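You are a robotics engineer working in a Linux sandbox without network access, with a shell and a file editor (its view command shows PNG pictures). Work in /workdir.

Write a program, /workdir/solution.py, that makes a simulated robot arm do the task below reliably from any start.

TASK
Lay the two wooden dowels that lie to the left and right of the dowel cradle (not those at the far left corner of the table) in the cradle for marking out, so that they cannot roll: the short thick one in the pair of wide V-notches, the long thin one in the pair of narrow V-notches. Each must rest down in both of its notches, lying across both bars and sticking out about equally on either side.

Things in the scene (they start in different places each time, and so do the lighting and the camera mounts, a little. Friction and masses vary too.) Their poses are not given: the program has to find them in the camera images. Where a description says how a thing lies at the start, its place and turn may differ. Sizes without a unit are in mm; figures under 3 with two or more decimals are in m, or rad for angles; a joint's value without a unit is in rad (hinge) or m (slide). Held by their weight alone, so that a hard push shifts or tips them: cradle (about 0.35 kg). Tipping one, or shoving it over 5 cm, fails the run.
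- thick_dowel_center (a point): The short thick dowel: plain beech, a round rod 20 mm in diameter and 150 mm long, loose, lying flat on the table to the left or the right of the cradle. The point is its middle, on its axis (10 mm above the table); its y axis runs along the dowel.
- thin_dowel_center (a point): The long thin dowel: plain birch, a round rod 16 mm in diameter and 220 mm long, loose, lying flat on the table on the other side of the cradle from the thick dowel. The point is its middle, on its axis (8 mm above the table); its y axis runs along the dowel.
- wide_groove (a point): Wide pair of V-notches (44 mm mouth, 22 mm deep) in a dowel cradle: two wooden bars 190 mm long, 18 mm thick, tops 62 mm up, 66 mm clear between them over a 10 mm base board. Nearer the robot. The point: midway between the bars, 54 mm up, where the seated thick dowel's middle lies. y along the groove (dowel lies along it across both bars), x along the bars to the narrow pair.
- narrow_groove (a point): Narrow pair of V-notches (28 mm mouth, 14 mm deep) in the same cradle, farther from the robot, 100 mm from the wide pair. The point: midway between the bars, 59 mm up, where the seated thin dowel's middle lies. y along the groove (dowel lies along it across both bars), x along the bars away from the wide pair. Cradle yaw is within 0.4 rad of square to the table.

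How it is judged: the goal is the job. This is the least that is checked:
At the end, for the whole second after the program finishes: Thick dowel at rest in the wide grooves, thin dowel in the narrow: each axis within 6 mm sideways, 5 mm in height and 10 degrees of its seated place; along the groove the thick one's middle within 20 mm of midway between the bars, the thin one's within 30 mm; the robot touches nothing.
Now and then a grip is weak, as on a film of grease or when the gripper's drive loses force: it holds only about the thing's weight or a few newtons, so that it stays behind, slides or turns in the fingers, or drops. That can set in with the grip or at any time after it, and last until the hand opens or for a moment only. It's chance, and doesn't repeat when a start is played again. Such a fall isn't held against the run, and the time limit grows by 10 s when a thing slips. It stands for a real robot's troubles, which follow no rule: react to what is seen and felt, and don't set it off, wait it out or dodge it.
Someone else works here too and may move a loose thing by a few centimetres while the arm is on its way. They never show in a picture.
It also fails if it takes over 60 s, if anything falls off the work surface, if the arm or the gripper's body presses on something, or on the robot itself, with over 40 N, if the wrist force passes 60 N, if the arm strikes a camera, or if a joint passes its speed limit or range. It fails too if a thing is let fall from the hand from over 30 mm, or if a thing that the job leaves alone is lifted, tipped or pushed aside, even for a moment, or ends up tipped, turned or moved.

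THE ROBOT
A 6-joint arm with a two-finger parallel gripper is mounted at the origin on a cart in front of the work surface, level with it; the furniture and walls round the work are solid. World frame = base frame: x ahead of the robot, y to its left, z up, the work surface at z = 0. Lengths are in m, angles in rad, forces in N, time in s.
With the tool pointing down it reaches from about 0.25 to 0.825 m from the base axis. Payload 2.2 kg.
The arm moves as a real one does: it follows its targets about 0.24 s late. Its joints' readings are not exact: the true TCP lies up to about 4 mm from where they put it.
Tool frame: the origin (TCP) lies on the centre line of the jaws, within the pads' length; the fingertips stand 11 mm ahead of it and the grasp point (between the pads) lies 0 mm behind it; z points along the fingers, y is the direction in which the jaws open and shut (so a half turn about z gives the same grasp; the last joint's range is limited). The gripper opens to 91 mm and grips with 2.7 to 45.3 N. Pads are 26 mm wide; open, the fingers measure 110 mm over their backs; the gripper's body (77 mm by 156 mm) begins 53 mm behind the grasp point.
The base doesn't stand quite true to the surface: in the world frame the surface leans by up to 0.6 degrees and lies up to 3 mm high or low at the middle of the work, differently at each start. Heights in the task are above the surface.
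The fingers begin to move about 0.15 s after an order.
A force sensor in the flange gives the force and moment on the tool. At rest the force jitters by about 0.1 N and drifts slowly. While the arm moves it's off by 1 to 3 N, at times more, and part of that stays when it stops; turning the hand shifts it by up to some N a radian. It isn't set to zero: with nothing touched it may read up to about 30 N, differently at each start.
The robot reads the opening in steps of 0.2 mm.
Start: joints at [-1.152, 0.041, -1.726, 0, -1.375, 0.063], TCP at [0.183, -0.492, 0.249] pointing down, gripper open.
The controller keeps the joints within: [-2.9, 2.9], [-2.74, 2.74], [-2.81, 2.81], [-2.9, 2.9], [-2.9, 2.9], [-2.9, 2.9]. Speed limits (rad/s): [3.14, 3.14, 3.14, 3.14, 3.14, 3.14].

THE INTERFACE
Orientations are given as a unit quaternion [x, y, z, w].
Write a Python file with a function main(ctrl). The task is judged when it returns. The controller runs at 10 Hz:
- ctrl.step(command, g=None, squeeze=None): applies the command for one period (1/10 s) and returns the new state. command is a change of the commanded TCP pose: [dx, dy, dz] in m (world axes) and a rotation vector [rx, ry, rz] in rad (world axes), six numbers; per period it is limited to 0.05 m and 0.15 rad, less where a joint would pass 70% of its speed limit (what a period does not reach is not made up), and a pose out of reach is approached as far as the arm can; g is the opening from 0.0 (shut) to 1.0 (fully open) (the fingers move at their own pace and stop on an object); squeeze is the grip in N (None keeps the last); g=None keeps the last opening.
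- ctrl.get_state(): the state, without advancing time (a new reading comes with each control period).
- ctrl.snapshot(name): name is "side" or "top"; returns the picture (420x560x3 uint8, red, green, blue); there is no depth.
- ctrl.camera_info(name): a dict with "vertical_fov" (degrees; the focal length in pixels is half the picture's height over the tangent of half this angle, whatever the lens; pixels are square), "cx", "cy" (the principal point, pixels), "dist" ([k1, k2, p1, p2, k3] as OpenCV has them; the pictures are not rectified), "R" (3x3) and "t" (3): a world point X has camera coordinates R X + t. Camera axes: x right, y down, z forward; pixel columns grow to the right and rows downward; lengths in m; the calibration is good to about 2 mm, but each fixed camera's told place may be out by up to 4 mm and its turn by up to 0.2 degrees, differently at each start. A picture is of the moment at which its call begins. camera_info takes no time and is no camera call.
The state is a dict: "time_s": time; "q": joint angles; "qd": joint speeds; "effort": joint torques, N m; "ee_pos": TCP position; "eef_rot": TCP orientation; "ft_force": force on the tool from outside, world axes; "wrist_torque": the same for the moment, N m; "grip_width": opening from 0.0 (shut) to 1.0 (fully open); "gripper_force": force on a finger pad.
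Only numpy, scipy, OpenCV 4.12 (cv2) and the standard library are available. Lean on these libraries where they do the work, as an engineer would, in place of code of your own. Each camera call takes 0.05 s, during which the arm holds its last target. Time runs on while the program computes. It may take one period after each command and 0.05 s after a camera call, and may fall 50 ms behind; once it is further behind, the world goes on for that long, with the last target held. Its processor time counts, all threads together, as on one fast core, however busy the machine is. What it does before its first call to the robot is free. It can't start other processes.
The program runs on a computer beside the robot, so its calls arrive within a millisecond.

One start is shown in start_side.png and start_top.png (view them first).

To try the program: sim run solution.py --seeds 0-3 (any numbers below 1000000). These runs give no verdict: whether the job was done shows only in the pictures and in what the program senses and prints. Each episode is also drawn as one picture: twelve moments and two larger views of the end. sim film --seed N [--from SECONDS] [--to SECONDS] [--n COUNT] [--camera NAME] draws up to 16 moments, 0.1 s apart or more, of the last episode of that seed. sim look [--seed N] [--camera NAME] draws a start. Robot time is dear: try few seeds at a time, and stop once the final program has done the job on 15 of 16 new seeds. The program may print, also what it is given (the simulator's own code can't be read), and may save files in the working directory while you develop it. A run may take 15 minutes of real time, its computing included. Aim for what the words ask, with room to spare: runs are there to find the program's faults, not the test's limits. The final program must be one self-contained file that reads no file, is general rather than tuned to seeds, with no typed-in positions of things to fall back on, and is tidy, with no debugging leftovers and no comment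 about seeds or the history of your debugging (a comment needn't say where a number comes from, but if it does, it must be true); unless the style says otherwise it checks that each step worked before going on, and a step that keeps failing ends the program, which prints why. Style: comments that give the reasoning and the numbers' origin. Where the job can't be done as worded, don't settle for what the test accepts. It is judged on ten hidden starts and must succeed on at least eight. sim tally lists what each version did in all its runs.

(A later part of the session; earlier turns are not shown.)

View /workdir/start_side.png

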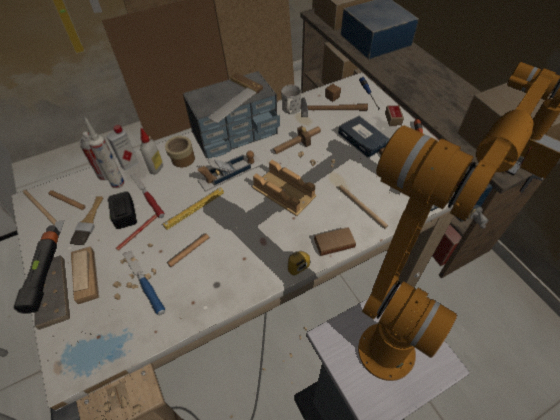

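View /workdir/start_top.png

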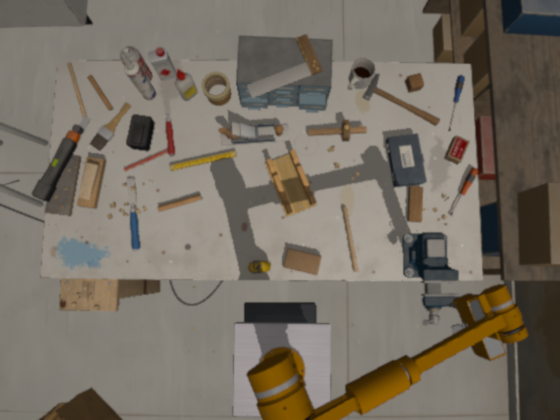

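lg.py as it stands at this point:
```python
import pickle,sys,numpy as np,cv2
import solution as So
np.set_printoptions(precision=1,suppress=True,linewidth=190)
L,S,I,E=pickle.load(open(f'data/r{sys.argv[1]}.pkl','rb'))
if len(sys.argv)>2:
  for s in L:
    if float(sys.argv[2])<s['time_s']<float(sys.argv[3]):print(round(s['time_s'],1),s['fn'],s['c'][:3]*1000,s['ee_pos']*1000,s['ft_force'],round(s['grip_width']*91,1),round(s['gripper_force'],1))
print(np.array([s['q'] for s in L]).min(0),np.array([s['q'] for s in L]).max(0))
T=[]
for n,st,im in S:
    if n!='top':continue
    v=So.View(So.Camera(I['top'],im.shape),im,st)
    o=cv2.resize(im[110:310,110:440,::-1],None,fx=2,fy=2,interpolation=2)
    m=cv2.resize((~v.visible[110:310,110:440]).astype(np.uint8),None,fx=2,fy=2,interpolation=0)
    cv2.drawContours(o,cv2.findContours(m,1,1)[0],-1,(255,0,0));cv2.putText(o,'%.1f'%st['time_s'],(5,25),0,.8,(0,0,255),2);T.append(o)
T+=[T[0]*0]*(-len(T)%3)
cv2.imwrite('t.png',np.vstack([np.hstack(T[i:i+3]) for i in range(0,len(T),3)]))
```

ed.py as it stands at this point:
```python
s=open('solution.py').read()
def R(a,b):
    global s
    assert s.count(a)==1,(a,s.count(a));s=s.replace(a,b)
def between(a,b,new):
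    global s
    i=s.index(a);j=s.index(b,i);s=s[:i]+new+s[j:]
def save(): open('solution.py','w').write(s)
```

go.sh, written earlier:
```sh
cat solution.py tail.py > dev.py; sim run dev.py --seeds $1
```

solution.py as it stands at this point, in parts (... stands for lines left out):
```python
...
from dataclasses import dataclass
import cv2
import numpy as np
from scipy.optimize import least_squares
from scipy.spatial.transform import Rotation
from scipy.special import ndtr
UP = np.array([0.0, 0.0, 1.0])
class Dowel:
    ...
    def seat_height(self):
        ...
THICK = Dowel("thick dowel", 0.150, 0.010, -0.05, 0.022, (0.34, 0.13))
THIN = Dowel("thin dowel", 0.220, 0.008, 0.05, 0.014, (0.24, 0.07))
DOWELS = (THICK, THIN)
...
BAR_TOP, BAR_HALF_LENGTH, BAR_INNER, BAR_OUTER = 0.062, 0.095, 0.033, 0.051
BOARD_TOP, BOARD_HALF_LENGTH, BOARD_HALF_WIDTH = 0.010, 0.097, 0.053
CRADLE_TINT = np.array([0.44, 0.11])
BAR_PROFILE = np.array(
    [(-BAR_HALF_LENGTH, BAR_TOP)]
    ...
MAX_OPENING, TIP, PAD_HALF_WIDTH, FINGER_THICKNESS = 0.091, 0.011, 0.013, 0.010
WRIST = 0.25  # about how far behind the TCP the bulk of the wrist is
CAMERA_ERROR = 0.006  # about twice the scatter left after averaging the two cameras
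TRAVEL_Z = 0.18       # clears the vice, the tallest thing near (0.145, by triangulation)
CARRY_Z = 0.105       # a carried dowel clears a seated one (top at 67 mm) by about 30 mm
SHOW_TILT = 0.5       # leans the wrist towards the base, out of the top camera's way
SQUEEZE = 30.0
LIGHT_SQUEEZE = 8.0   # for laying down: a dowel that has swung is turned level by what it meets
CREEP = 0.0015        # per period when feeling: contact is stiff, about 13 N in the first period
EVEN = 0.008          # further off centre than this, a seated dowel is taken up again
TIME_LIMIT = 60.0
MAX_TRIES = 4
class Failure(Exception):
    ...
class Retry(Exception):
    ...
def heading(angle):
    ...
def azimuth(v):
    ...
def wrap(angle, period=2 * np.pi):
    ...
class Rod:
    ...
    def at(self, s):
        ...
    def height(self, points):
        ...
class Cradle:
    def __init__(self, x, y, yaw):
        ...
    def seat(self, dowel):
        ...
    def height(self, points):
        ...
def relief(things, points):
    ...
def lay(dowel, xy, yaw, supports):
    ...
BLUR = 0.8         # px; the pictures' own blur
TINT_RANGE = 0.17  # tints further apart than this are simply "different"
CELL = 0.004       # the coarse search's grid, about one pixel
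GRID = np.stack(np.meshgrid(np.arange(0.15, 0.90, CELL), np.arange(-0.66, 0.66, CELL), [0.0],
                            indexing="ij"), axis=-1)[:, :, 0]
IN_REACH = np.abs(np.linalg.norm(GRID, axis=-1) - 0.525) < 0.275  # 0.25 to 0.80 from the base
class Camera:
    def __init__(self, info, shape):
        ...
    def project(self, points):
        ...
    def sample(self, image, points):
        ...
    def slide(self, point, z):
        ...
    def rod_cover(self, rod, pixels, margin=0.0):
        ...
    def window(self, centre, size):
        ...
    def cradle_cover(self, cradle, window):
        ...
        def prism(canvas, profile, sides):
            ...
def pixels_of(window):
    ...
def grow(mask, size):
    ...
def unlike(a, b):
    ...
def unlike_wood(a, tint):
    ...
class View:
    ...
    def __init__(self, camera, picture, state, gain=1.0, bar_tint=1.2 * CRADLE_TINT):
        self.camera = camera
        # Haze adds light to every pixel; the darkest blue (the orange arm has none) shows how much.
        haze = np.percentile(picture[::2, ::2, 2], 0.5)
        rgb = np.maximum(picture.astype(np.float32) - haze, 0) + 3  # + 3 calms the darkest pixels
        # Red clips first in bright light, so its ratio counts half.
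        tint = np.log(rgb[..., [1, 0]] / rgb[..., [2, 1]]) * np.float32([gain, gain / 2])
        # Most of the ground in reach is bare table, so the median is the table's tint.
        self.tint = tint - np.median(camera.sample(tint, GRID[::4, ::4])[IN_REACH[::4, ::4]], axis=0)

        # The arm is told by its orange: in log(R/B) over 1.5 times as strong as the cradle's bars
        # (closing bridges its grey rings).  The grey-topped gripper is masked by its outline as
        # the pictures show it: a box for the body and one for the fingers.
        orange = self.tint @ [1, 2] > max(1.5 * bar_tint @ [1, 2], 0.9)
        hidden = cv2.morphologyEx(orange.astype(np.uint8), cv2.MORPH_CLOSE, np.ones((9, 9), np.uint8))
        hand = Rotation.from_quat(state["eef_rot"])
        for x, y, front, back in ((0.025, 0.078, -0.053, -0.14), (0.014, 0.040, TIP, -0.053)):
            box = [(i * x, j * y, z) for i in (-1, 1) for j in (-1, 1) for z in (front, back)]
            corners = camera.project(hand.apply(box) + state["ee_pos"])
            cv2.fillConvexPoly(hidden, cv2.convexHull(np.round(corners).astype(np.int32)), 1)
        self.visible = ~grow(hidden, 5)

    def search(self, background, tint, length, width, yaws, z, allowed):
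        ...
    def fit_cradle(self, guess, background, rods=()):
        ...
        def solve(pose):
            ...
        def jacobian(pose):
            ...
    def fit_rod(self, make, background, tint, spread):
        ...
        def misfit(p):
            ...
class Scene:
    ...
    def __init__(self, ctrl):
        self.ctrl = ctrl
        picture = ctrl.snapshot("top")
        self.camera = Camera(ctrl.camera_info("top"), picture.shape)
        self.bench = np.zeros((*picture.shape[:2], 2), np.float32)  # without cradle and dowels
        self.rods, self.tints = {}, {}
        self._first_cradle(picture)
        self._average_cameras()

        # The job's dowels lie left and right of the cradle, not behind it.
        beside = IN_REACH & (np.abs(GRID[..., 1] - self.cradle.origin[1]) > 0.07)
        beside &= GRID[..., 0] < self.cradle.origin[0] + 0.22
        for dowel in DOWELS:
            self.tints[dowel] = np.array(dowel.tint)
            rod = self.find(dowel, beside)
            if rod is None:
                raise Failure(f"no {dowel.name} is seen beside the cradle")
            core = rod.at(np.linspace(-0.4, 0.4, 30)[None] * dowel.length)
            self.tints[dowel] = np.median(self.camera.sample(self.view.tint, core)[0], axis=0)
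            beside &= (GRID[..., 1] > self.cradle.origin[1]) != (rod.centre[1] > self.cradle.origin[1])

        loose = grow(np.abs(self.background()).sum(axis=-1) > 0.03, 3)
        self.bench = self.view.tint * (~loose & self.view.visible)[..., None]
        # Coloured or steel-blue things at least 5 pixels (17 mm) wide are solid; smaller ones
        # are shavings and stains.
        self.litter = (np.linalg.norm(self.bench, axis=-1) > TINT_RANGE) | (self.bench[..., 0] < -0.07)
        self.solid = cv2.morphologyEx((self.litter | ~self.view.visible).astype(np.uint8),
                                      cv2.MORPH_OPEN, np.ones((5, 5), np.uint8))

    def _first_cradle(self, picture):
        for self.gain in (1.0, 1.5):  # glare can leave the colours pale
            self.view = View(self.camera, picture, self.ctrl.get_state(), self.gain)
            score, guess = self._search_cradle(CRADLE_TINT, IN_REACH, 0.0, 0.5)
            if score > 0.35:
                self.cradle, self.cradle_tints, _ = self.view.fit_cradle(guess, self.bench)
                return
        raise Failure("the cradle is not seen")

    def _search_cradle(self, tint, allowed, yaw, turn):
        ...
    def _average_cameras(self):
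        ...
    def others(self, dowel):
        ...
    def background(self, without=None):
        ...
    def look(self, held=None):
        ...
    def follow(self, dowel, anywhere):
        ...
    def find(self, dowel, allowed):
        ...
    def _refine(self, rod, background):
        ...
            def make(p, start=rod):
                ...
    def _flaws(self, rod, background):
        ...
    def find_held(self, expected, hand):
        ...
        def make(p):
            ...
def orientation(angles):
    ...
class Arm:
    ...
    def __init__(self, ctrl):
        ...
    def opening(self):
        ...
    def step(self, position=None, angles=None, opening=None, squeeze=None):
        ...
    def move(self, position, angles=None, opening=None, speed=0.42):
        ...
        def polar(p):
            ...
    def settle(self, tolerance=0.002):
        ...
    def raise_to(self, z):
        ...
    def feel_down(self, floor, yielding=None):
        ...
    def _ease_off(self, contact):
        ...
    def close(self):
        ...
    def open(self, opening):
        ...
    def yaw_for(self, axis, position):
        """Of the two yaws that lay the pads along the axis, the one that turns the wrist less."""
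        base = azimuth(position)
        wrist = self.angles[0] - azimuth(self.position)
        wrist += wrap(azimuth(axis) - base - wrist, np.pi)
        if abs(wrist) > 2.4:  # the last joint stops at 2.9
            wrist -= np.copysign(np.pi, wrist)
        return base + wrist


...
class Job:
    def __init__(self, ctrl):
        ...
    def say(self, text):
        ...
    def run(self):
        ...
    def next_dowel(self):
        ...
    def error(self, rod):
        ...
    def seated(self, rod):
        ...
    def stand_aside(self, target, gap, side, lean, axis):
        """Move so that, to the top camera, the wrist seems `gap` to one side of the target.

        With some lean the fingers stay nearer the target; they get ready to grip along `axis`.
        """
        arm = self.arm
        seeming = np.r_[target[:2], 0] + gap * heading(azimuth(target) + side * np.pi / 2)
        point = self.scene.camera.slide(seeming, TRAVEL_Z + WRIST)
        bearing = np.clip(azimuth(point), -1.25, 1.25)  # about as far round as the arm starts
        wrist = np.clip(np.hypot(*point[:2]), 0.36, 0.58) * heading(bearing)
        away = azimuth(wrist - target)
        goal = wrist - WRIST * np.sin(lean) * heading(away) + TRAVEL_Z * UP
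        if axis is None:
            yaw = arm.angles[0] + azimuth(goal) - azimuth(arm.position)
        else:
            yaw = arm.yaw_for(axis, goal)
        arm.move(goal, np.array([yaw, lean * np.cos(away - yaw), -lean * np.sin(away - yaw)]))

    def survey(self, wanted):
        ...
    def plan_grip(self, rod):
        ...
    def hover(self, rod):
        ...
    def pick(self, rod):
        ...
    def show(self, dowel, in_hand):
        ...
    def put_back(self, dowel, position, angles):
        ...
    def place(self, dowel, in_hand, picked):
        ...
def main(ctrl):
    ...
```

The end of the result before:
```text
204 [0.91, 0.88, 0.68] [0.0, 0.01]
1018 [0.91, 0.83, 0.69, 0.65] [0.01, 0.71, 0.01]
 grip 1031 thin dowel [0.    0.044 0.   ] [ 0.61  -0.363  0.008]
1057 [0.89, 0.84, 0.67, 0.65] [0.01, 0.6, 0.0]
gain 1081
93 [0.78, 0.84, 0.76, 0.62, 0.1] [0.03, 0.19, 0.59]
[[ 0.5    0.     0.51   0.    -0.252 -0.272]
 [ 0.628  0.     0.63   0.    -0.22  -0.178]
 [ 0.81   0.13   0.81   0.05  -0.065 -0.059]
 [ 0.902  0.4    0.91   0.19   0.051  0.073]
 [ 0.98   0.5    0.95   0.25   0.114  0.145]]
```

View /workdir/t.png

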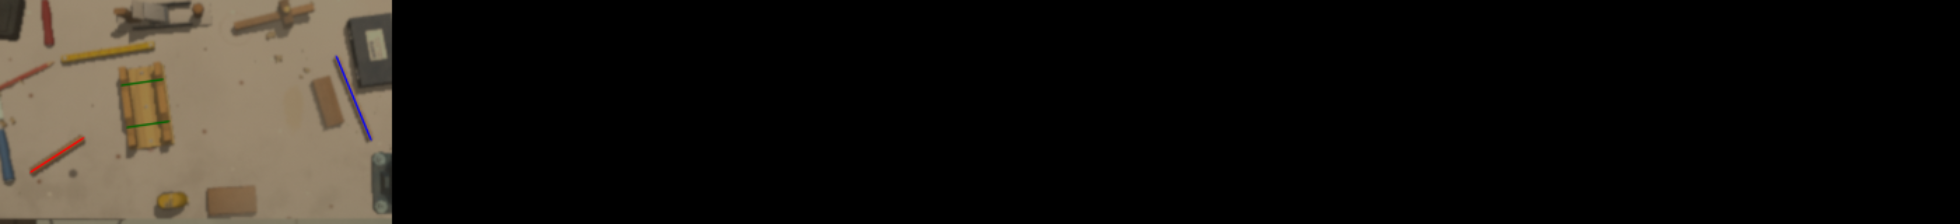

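```bash
cd /workdir; sh go.sh 203,204,1031,1081
```

```text
seed 203: ran (31.55 s, 2.1 s of it while the program computed)
  peaks (forces smoothed over 0.04 s; joint_speed as a share of its limit): {'wrist_N': 19.99, 'joint_speed': 0.34}; upsets: ['thick_dowel was moved 23 mm at 16.7 s']
  printed:
      7.7 s  thin dowel gripped
     10.1 s  thin dowel is held -1.8 mm off its middle, swung -0.7 degrees; camera and arm differ by 0.7 mm
     13.7 s  thin dowel let go
     21.8 s  thick dowel gripped
     24.5 s  thick dowel is held 18.1 mm off its middle, swung -13.3 degrees; camera and arm differ by 3.5 mm
     28.4 s  thick dowel let go
     30.0 s  thick dowel is seen seated: 0.2 mm sideways, 4.1 mm along, 0.2 degrees off
     30.0 s  thin dowel is seen seated: 0.5 mm sideways, -0.4 mm along, 0.1 degrees off
    log 28329_4630
seed 204: ran (57.4 s, 4.65 s of it while the program computed)
  peaks (forces smoothed over 0.04 s; joint_speed as a share of its limit): {'wrist_N': 13.59, 'joint_speed': 0.52}
  printed:
      9.6 s  thick dowel gripped
     10.0 s  thick dowel: it slipped out of the fingers
     12.0 s  thick dowel is in a new place; looking again
     18.2 s  thick dowel gripped
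     20.5 s  thick dowel is held -3.0 mm off its middle, swung -2.0 degrees; camera and arm differ by 1.8 mm
     24.3 s  thick dowel let go
     34.1 s  thin dowel gripped
     36.4 s  thin dowel is held -24.3 mm off its middle, swung -0.0 degrees; camera and arm differ by 1.4 mm
     40.0 s  thin dowel let go
     41.6 s  thin dowel is in a new place; looking again
     48.4 s  thin dowel gripped
     50.2 s  thin dowel is held -0.5 mm off its middle, swung -0.8 degrees; camera and arm differ by -0.1 mm
     54.1 s  thin dowel let go
     55.8 s  thick dowel is seen seated: 0.1 mm sideways, -1.7 mm along, 0.0 degrees off
     55.8 s  thin dowel is seen seated: 0.3 mm sideways, -1.9 mm along, 0.1 degrees off
    log 28354_4631
seed 1031: ran (34.46 s, 2.11 s of it while the program computed)
  peaks (forces smoothed over 0.04 s; joint_speed as a share of its limit): {'wrist_N': 21.16, 'joint_speed': 0.36}
  printed:
      9.8 s  thick dowel gripped
     11.7 s  thick dowel is held -1.3 mm off its middle, swung 0.2 degrees; camera and arm differ by -1.1 mm
     16.1 s  thick dowel let go
     24.3 s  thin dowel gripped
     27.1 s  thin dowel is held 4.8 mm off its middle, swung 0.1 degrees; camera and arm differ by -1.0 mm
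     31.1 s  thin dowel let go
     32.8 s  thick dowel is seen seated: 1.3 mm sideways, -0.8 mm along, 0.3 degrees off
     32.8 s  thin dowel is seen seated: 1.5 mm sideways, -0.7 mm along, 0.1 degrees off
    log 28328_4634
seed 1081: ran (32.15 s, 2.7 s of it while the program computed)
  peaks (forces smoothed over 0.04 s; joint_speed as a share of its limit): {'wrist_N': 25.01, 'joint_speed': 0.36}
  printed:
      8.3 s  thin dowel gripped
     10.5 s  thin dowel is held 1.7 mm off its middle, swung -0.6 degrees; camera and arm differ by 0.2 mm
     14.5 s  thin dowel let go
     22.8 s  thick dowel gripped
     24.9 s  thick dowel is held -0.9 mm off its middle, swung -0.1 degrees; camera and arm differ by 1.2 mm
     28.7 s  thick dowel let go
     30.4 s  thick dowel is seen seated: 1.5 mm sideways, -0.4 mm along, 0.0 degrees off
     30.4 s  thin dowel is seen seated: 1.4 mm sideways, -0.2 mm along, 0.1 degrees off
    log 28330_4633
seed 203 drawn, picture: /workdir/pics/film_31_203.png
seed 204 drawn, picture: /workdir/pics/film_31_204.png
seed 1031 drawn, picture: /workdir/pics/film_31_1031.png
seed 1081 drawn, picture: /workdir/pics/film_31_1081.png
4 run
```

```bash
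cd /workdir; python3 lg.py 28354_4631 8.2 10.6; python3 lg.py 28329_4630 20.6 22.2; python3 lg.py 28354_4631; cat > rp.py <<'E'
import cv2,numpy as np,pickle,solution as So,sys
np.set_printoptions(precision=3,suppress=True)
L,S,I,_=pickle.load(open(f'data/r{sys.argv[1]}.pkl','rb'))
class C:
    i=-1
    def snapshot(s,n):s.i+=1;return S[s.i][2]
    def get_state(s):return S[max(s.i,0)][1]
    def camera_info(s,n):return I[n]
c=C();sc=So.Scene(c);print([(r.centre,r.axis) for r in sc.rods.values()],sc.tints.values())
for k in range(int(sys.argv[2])):
    sc.look();r=sc.follow(So.THIN,False);print(round(c.get_state()['time_s'],1),r and r.centre,sc.cradle.pose)
E
python3 rp.py 28354_4631 10
```

View /workdir/t.png

```text
8.3 feel_down/pick [ 0.   0.  -1.5] [484.  328.4  16.2] [ 2.  -0.6 -3.4] 60.1 0.0
8.4 feel_down/pick [ 0.   0.  -1.5] [484.  328.4  14.9] [-0.1 -1.3  1.9] 60.1 2.6
8.5 _ease_off/feel_down [0.  0.  9.4] [484.  328.4  14.9] [-1.7 -2.2  8.7] 60.1 6.1
8.6 _ease_off/feel_down [0. 0. 0.] [484.  328.4  14.9] [-1.6 -2.   8.6] 60.1 6.1
8.7 _ease_off/feel_down [0. 0. 0.] [484.  328.4  14.9] [ 0.6 -0.9  0.1] 60.1 1.8
8.8 _ease_off/feel_down [0. 0. 0.] [483.6 328.1  15.2] [ 2.2 -0.2 -3.7] 60.1 0.0
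8.9 _ease_off/feel_down [ 0.  0. -4.] [483.3 327.8  16.5] [ 1.5 -0.  -3.5] 60.1 0.0
9.0 close/pick [0. 0. 0.] [483.4 327.9  17. ] [ 2.2  0.3 -4.1] 60.1 0.0
9.1 close/pick [0. 0. 0.] [483.3 327.9  17. ] [ 1.9  0.5 -4.1] 57.6 0.0
9.2 close/pick [0. 0. 0.] [483.4 327.9  17. ] [ 2.   0.2 -4.3] 47.9 0.0
9.3 close/pick [0. 0. 0.] [483.4 327.9  17. ] [ 2.   0.5 -4.1] 37.0 0.0
9.4 close/pick [0. 0. 0.] [483.3 327.9  17. ] [ 1.9  0.4 -4.4] 26.2 0.0
9.5 close/pick [0. 0. 0.] [483.3 328.   17. ] [ 2.   0.4 -4. ] 19.4 30.0
9.6 close/pick [0. 0. 0.] [483.2 328.   17. ] [ 2.5  0.4 -3.9] 19.4 30.0
9.7 move/raise_to [0.  0.  7.4] [483.2 328.   17. ] [ 2.1  0.4 -3.9] 19.6 7.1
9.8 move/raise_to [ 0.   0.  14.8] [483.4 328.2  17.8] [ 2.  -0.4 -4.3] 19.6 0.9
9.9 move/raise_to [ 0.   0.  22.3] [482.4 327.4  23.7] [ 1.9  0.2 -4.6] 19.6 0.8
10.0 move/raise_to [ 0.   0.  22.3] [481.3 326.5  36.7] [ 1.6  1.2 -6. ] 6.1 0.0
10.1 open/run [0. 0. 0.] [482.7 327.6  55.6] [ 1.4 -0.4 -4. ] 0.7 0.0
10.2 open/run [0. 0. 0.] [483.8 328.4  70.6] [ 1.6  0.5 -4.1] 2.9 0.0
10.3 open/run [0. 0. 0.] [484.  328.6  77.9] [ 1.4  1.3 -4.3] 12.3 0.0
10.4 open/run [0. 0. 0.] [483.7 328.3  80.6] [ 2.   1.4 -4.9] 23.2 0.0
10.5 open/run [0. 0. 0.] [483.6 328.2  81.8] [ 1.6  0.6 -4.7] 33.4 0.0
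10.6 move/raise_to [0.  0.  7.5] [483.5 328.2  82.6] [ 1.9  0.4 -4.8] 35.6 0.0
[-1.2 -0.1 -2.3 -0.5 -1.4 -1.2] [ 1.   0.7 -1.3  0.3 -0.6  2.6]
20.7 _ease_off/feel_down [0. 0. 0.] [570.5 419.3  12. ] [-4.7  9.7 12.4] 60.1 4.3
20.8 _ease_off/feel_down [0. 0. 0.] [570.5 419.3  12. ] [-4.9 10.  12.3] 60.1 4.3
20.9 _ease_off/feel_down [0. 0. 0.] [570.5 419.3  12. ] [-4.3 10.1  7.8] 60.1 2.0
21.0 _ease_off/feel_down [0. 0. 0.] [570.  419.   12.2] [-3.  11.7  3.5] 60.1 0.0
21.1 _ease_off/feel_down [ 0.  0. -4.] [569.6 418.9  13.3] [-2.  10.5  3.8] 60.1 0.0
21.2 close/pick [0. 0. 0.] [569.7 419.   13.9] [-2.4 10.6  3.3] 60.1 0.0
21.3 close/pick [0. 0. 0.] [569.7 419.   13.9] [-2.1 10.2  3.3] 57.6 0.0
21.4 close/pick [0. 0. 0.] [569.7 419.   13.9] [-2.4 10.4  3.3] 47.9 0.1
21.5 close/pick [0. 0. 0.] [569.7 419.   13.9] [-2.3 10.7  3.2] 37.0 0.1
21.6 close/pick [0. 0. 0.] [569.7 419.   13.9] [-2.7 10.4  3.1] 26.2 0.1
21.7 close/pick [0. 0. 0.] [569.7 419.   13.9] [-2.4 10.5  3.9] 19.4 29.5
21.8 close/pick [0. 0. 0.] [569.7 419.   13.9] [-2.4 10.6  3.6] 19.4 29.5
21.9 move/raise_to [0.  0.  7.7] [569.7 419.   13.9] [-2.2 10.3  3.5] 19.4 29.5
22.0 move/raise_to [ 0.   0.  15.3] [569.9 419.2  14.9] [-2.8 10.1  2.5] 19.4 29.5
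22.1 move/raise_to [ 0.  0. 23.] [569.2 418.6  21.2] [-2.1 10.4  1.4] 19.4 29.5
22.2 move/raise_to [ 0.  0. 23.] [567.9 417.6  34.2] [-1.5 10.7  1.6] 19.4 29.5
[-1.2 -0.2 -2.4 -0.3 -1.4 -1.4] [ 0.9  0.7 -1.3  0.3 -0.5  0.1]
[-1.2 -0.1 -2.3 -0.5 -1.4 -1.2] [ 1.   0.7 -1.3  0.3 -0.6  2.6]
[(array([0.484, 0.328, 0.01 ]), array([-0.76,  0.65,  0.  ])), (array([ 0.659, -0.236,  0.008]), array([0.953, 0.303, 0.   ]))] dict_values([array([0.335, 0.122], dtype=float32), array([0.217, 0.074], dtype=float32)])
4.0 [ 0.659 -0.236  0.008] [ 0.562  0.095 -0.22 ]
4.9 [ 0.659 -0.236  0.008] [ 0.562  0.095 -0.221]
12.0 [ 0.659 -0.236  0.008] [ 0.562  0.095 -0.221]
12.5 [ 0.659 -0.236  0.008] [ 0.562  0.095 -0.221]
13.6 [ 0.659 -0.236  0.008] [ 0.562  0.095 -0.221]
20.5 [ 0.659 -0.236  0.008] [ 0.562  0.095 -0.221]
26.5 [ 0.66  -0.236  0.008] [ 0.563  0.095 -0.216]
29.5 None [ 0.563  0.095 -0.216]
36.4 None [ 0.563  0.095 -0.216]
41.6 None [ 0.564  0.094 -0.218]
```

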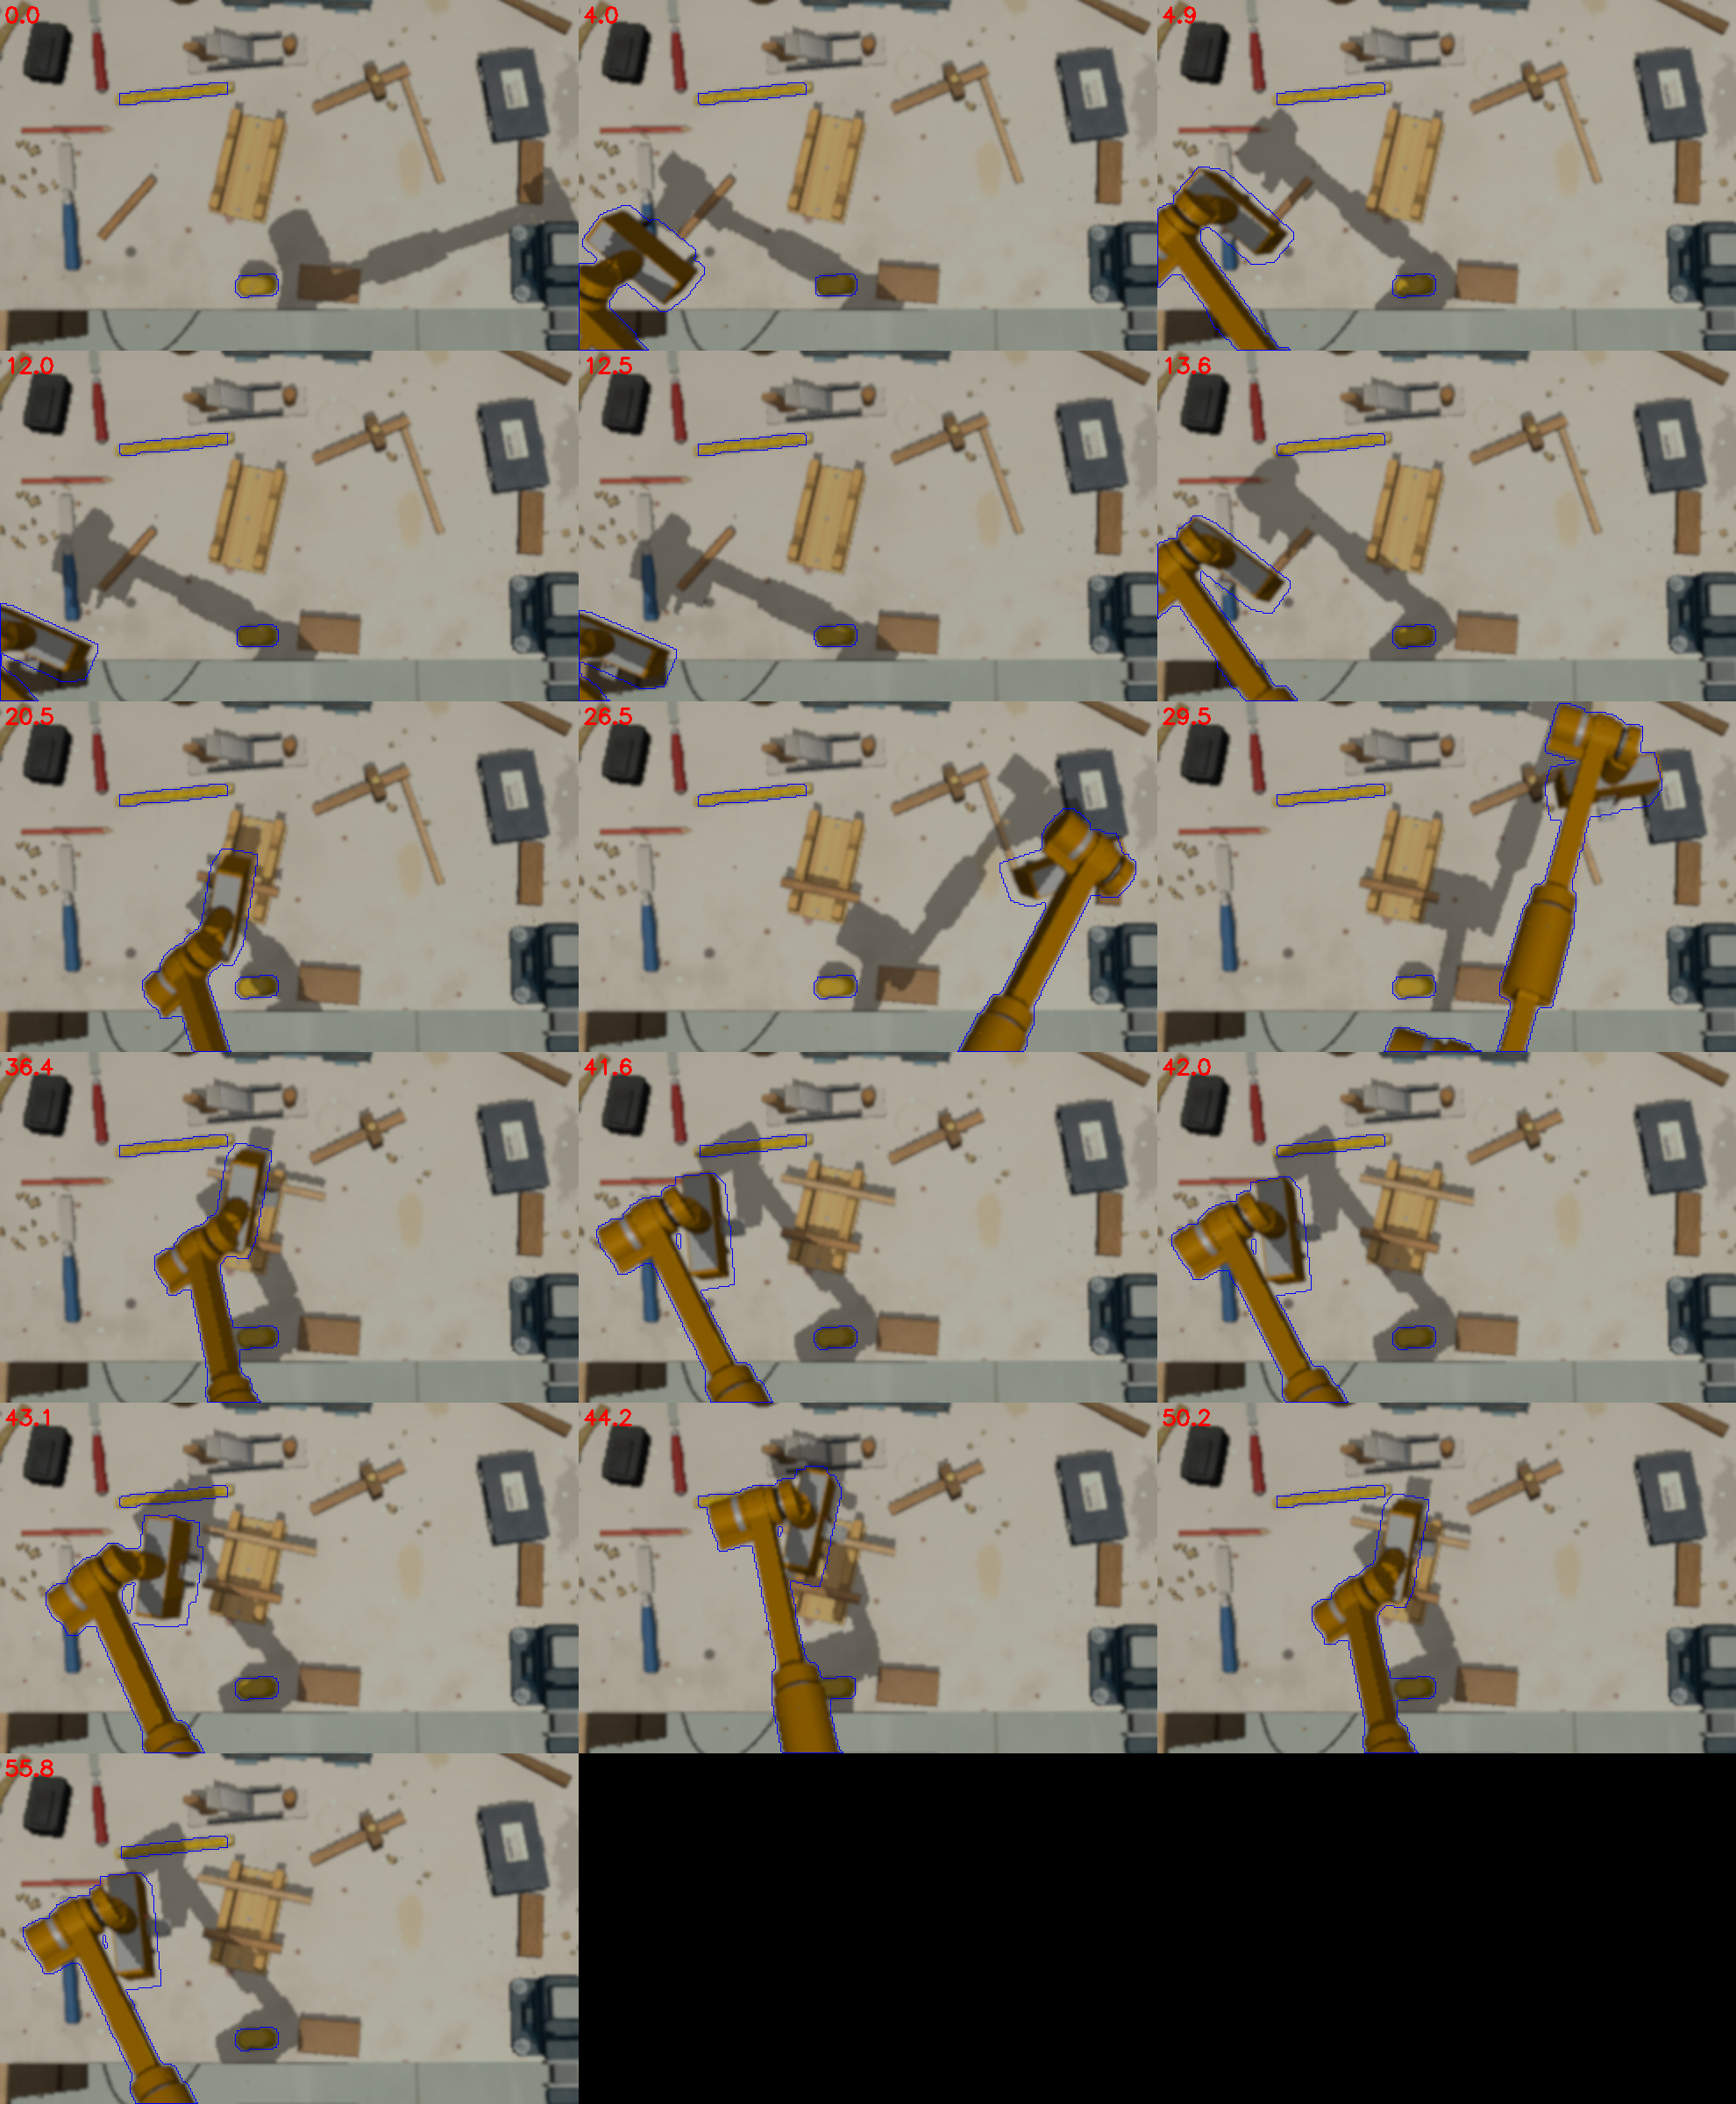

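```bash
cd /workdir; python3 - <<'E'
from ed import *
between("        # Coloured or steel-blue","    def _first_cradle",'''        # Coloured or steel-blue things lie about.  Those at least 5 pixels (17 mm) wide and
        # 70 pixels (8 cm^2) large are solid; smaller ones are shavings and stains.
        self.litter = (np.linalg.norm(self.bench, axis=-1) > TINT_RANGE) | (self.bench[..., 0] < -0.07)
        wide = cv2.morphologyEx((self.litter | ~self.view.visible).astype(np.uint8), cv2.MORPH_OPEN,
                                cv2.getStructuringElement(cv2.MORPH_ELLIPSE, (5, 5)))
        _, labels, stats, _ = cv2.connectedComponentsWithStats(wide)
        self.solid = (labels > 0) & (stats[labels, cv2.CC_STAT_AREA] > 70)

''')
R("yaw = arm.yaw_for(axis, goal)","yaw = arm.yaw_for(axis, target) + bearing - azimuth(target)")
R("if abs(wrist) > 2.4:  # the last joint stops at 2.9","if abs(wrist) > 2.2:  # the last joint stops at 2.9, and leaning the hand adds to its angle")
save()
E
python3 - <<'E'
import cv2,numpy as np,pickle,solution as So,sys
from scipy.spatial.transform import Rotation as Ro
np.set_printoptions(precision=3,suppress=True)
L,S,I,_=pickle.load(open('data/r28354_4631.pkl','rb'))
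class C:
    i=-1
    def snapshot(s,n):s.i+=1;return S[s.i][2]
    def get_state(s):return S[max(s.i,0)][1]
    def camera_info(s,n):return I[n]
c=C();sc=So.Scene(c);j=So.Job.__new__(So.Job);j.scene=sc;print([j.plan_grip(r) for r in sc.rods.values()])
solid=S[0][2][100:300,110:450,::-1].copy();solid[sc.solid[100:300,110:450]]//=3
L,S,I,_=pickle.load(open('data/r28329_4630.pkl','rb'))
c=C();sc=So.Scene(c);sc.rods={So.THIN:So.Rod(So.THIN,sc.cradle.seat(So.THIN),sc.cradle.across)}
k=[i for i,s in enumerate(S) if 24<s[1]['time_s']<25][0];c.i=k-1;st=S[k][1];h=Ro.from_quat(st['eef_rot'])
e=So.Rod(So.THICK,st['ee_pos']+h.apply([0,0,.003]),h.apply([1,0,0]));print(sc.look(e));p=sc.find_held(e,h);print(p)
u=sc.camera.project(e.centre).astype(int);w=np.s_[u[1]-30:u[1]+30,u[0]-40:u[0]+40]
g=lambda a:cv2.cvtColor(np.clip(a*400+40,0,255).astype(np.uint8),8)
o=[cv2.resize(a[w],None,fx=8,fy=8,interpolation=0) for a in(np.clip(S[k][2][...,::-1]*1.5,0,255).astype(np.uint8),g(sc.view.tint[...,0]*sc.view.visible),g(sc.background(So.THICK)[...,0]))]
ax=np.cos(p[1])*e.axis+np.sin(p[1])*h.apply([0,0,1])
for r,col in((So.Rod(So.THICK,e.at(p[0]),e.axis),(0,255,0)),(So.Rod(So.THICK,e.centre+p[0]*ax+p[2]*sc.cradle.along,ax),(0,0,255))):
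    a,b=((sc.camera.project(r.at(np.array([-.075,.075])))-u+[40.5,30.5])*8).astype(int)
    for i in o:cv2.line(i,tuple(a),tuple(b),col)
cv2.imwrite('t.png',np.vstack([np.hstack(o),cv2.resize(solid,(1920,1130))]))
E
```

View /workdir/t.png

```text
[(np.float64(0.0), 0.06, np.False_), (np.float64(0.0), 0.056, np.False_)]
0.0
[ 0.018 -0.233  0.003]
```

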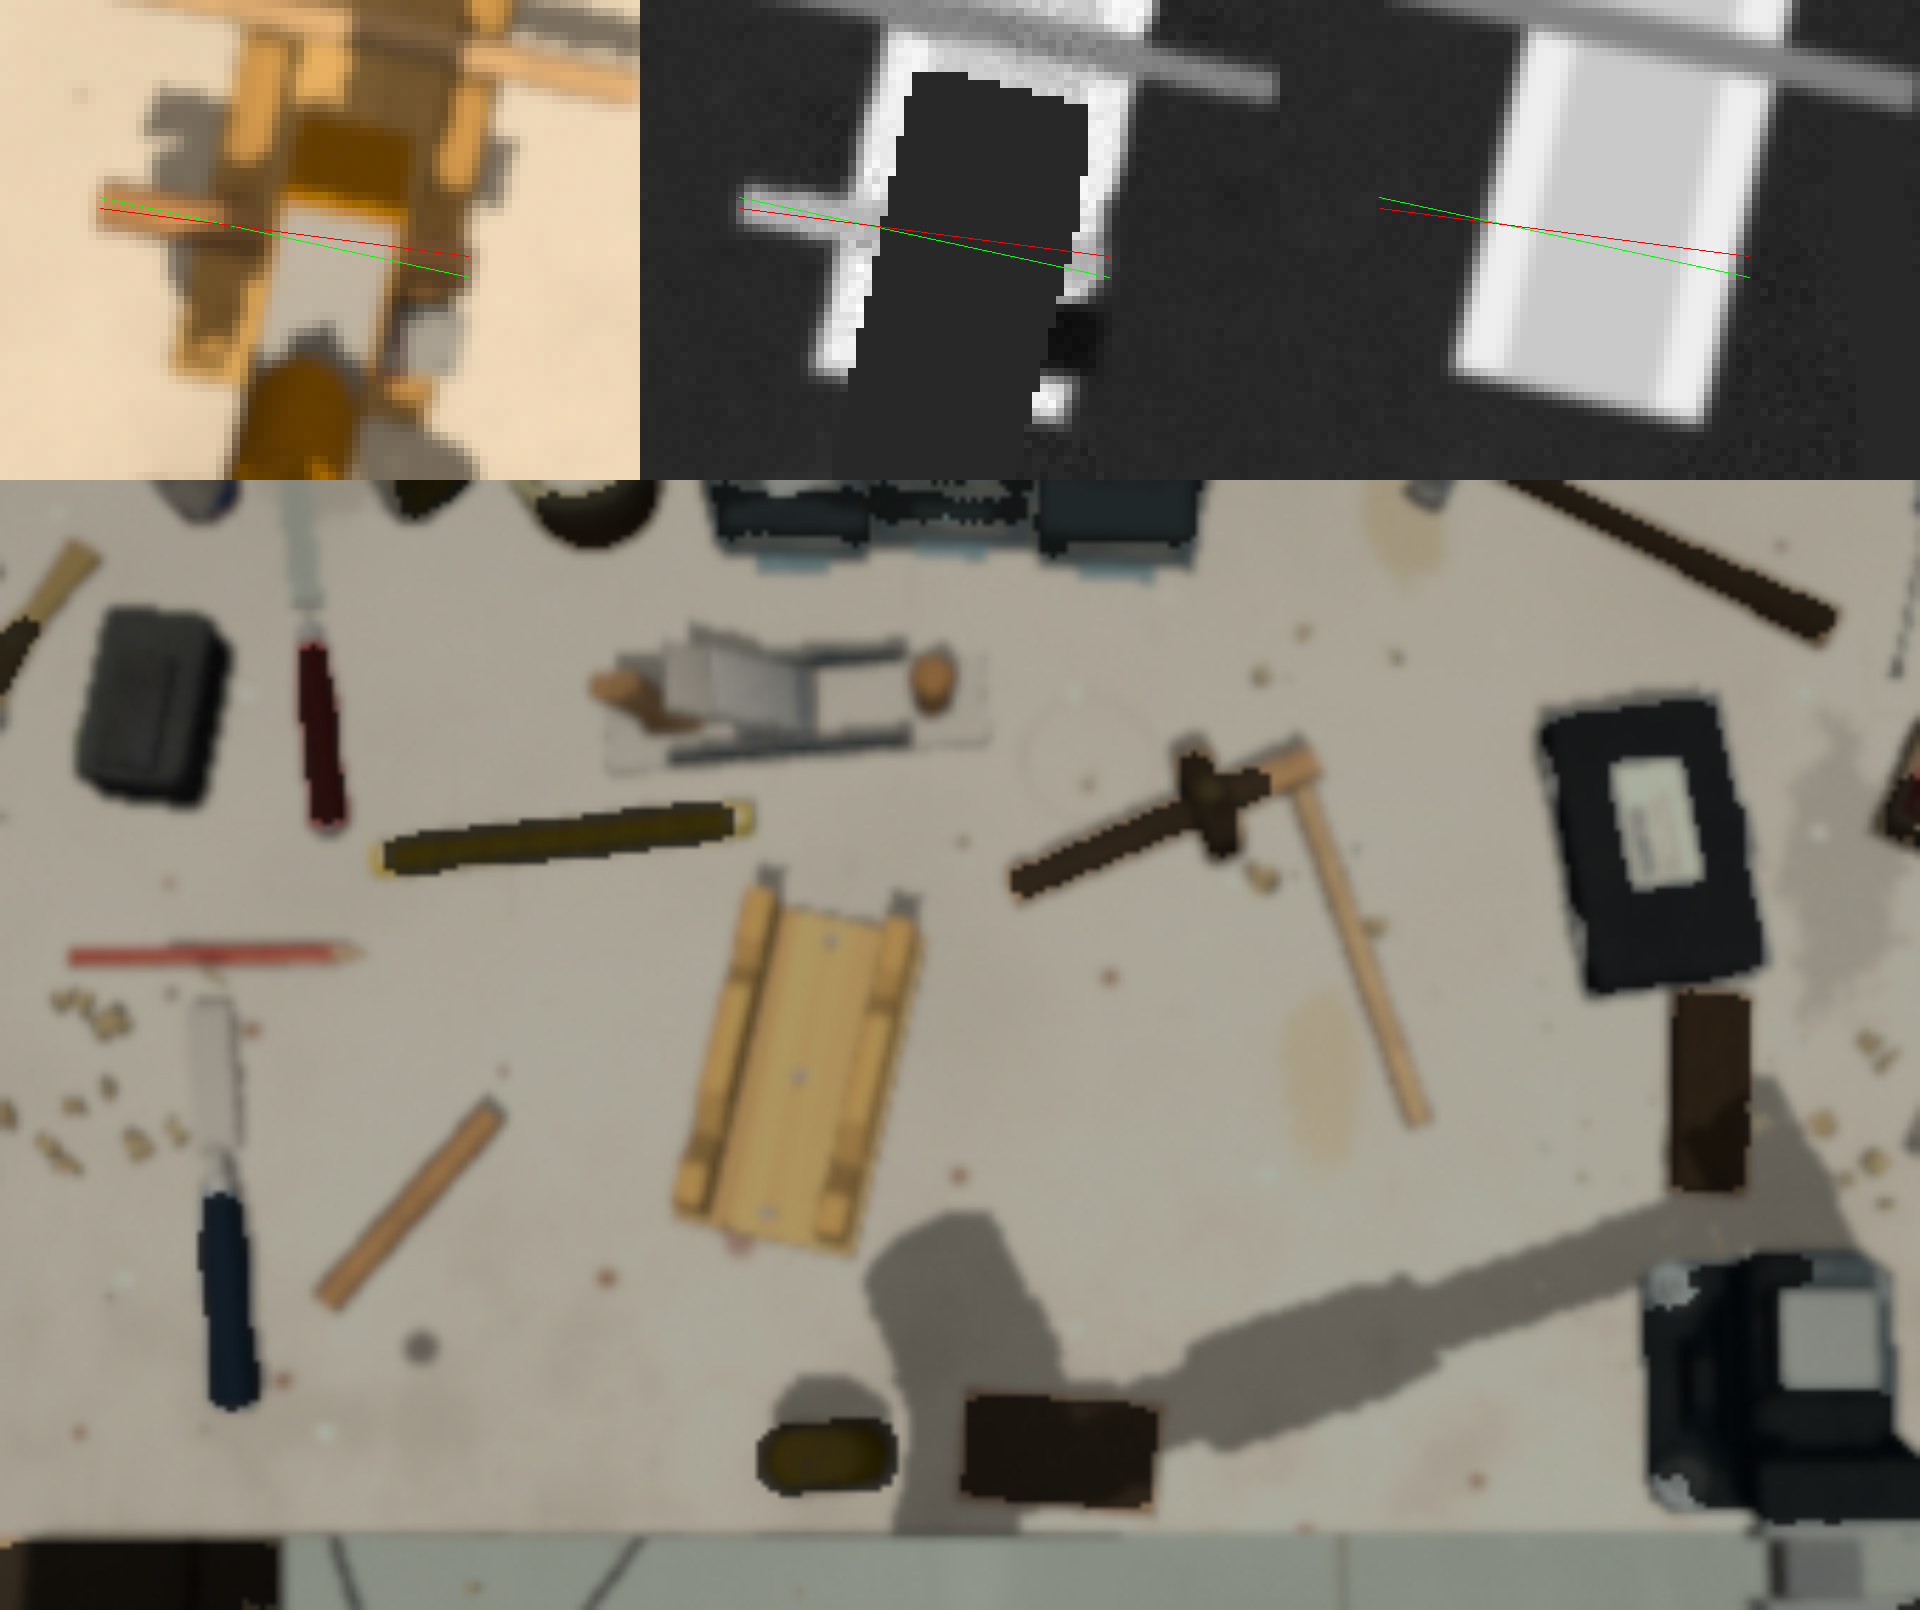

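```bash
cd /workdir; python3 - <<'E'
from ed import *
R("the pictures show it: a box for the body and one for the fingers.","the pictures show it: boxes for the body, the fingers and the motor on its side.")
between("        for x, y, front, back in","            corners = ",'''        for xs, y, zs in (((-0.025, 0.025), 0.078, (-0.14, -0.053)),
                          ((-0.014, 0.014), 0.040, (-0.053, TIP)),
                          ((-0.052, 0.0), 0.012, (-0.13, -0.095))):
            box = [(x, side * y, z) for x in xs for side in (-1, 1) for z in zs]
''')
save()
E
sim tally; python3 lg.py 28329_4630; sim film --seed 203 --from 20.5 --to 24 --n 8 --camera side
```

View /workdir/t.png

```text
version 1, grab.py: 8 runs, on seeds 0-3,11,17,20,23; peak wrist force 0 N, highest fall 0 mm, largest shift of a thing to be left alone 0 mm
version 2, explore.py: 1 runs, on seeds 0; peak wrist force 38 N, highest fall 0 mm, largest shift of a thing to be left alone 0 mm
version 3, dev.py: 2 runs, on seeds 0-1; peak wrist force 20 N, highest fall 1 mm, largest shift of a thing to be left alone 0 mm
version 4, dev.py: 4 runs, on seeds 100-103; peak wrist force 28 N, highest fall 0 mm, largest shift of a thing to be left alone 0 mm
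version 5, dev.py: 2 runs, on seeds 104-105; peak wrist force 19 N, highest fall 14 mm, largest shift of a thing to be left alone 0 mm
version 6, dev.py: 2 runs, on seeds 106-107; peak wrist force 23 N, highest fall 69 mm, largest shift of a thing to be left alone 0 mm
version 7, solution.py: 6 runs, on seeds 200-205; peak wrist force 60 N, highest fall 2 mm, largest shift of a thing to be left alone 11 mm
version 8, dev.py: 2 runs, on seeds 203-204; peak wrist force 60 N, highest fall 2 mm, largest shift of a thing to be left alone 11 mm
version 9, dev.py: 4 runs, on seeds 203-204,1031,1081; peak wrist force 25 N, highest fall 2 mm, largest shift of a thing to be left alone 14 mm
The program as it stands hasn't run.
[-1.2 -0.2 -2.4 -0.3 -1.4 -1.4] [ 0.9  0.7 -1.3  0.3 -0.5  0.1]
picture: /workdir/pics/part_0_203.png
```

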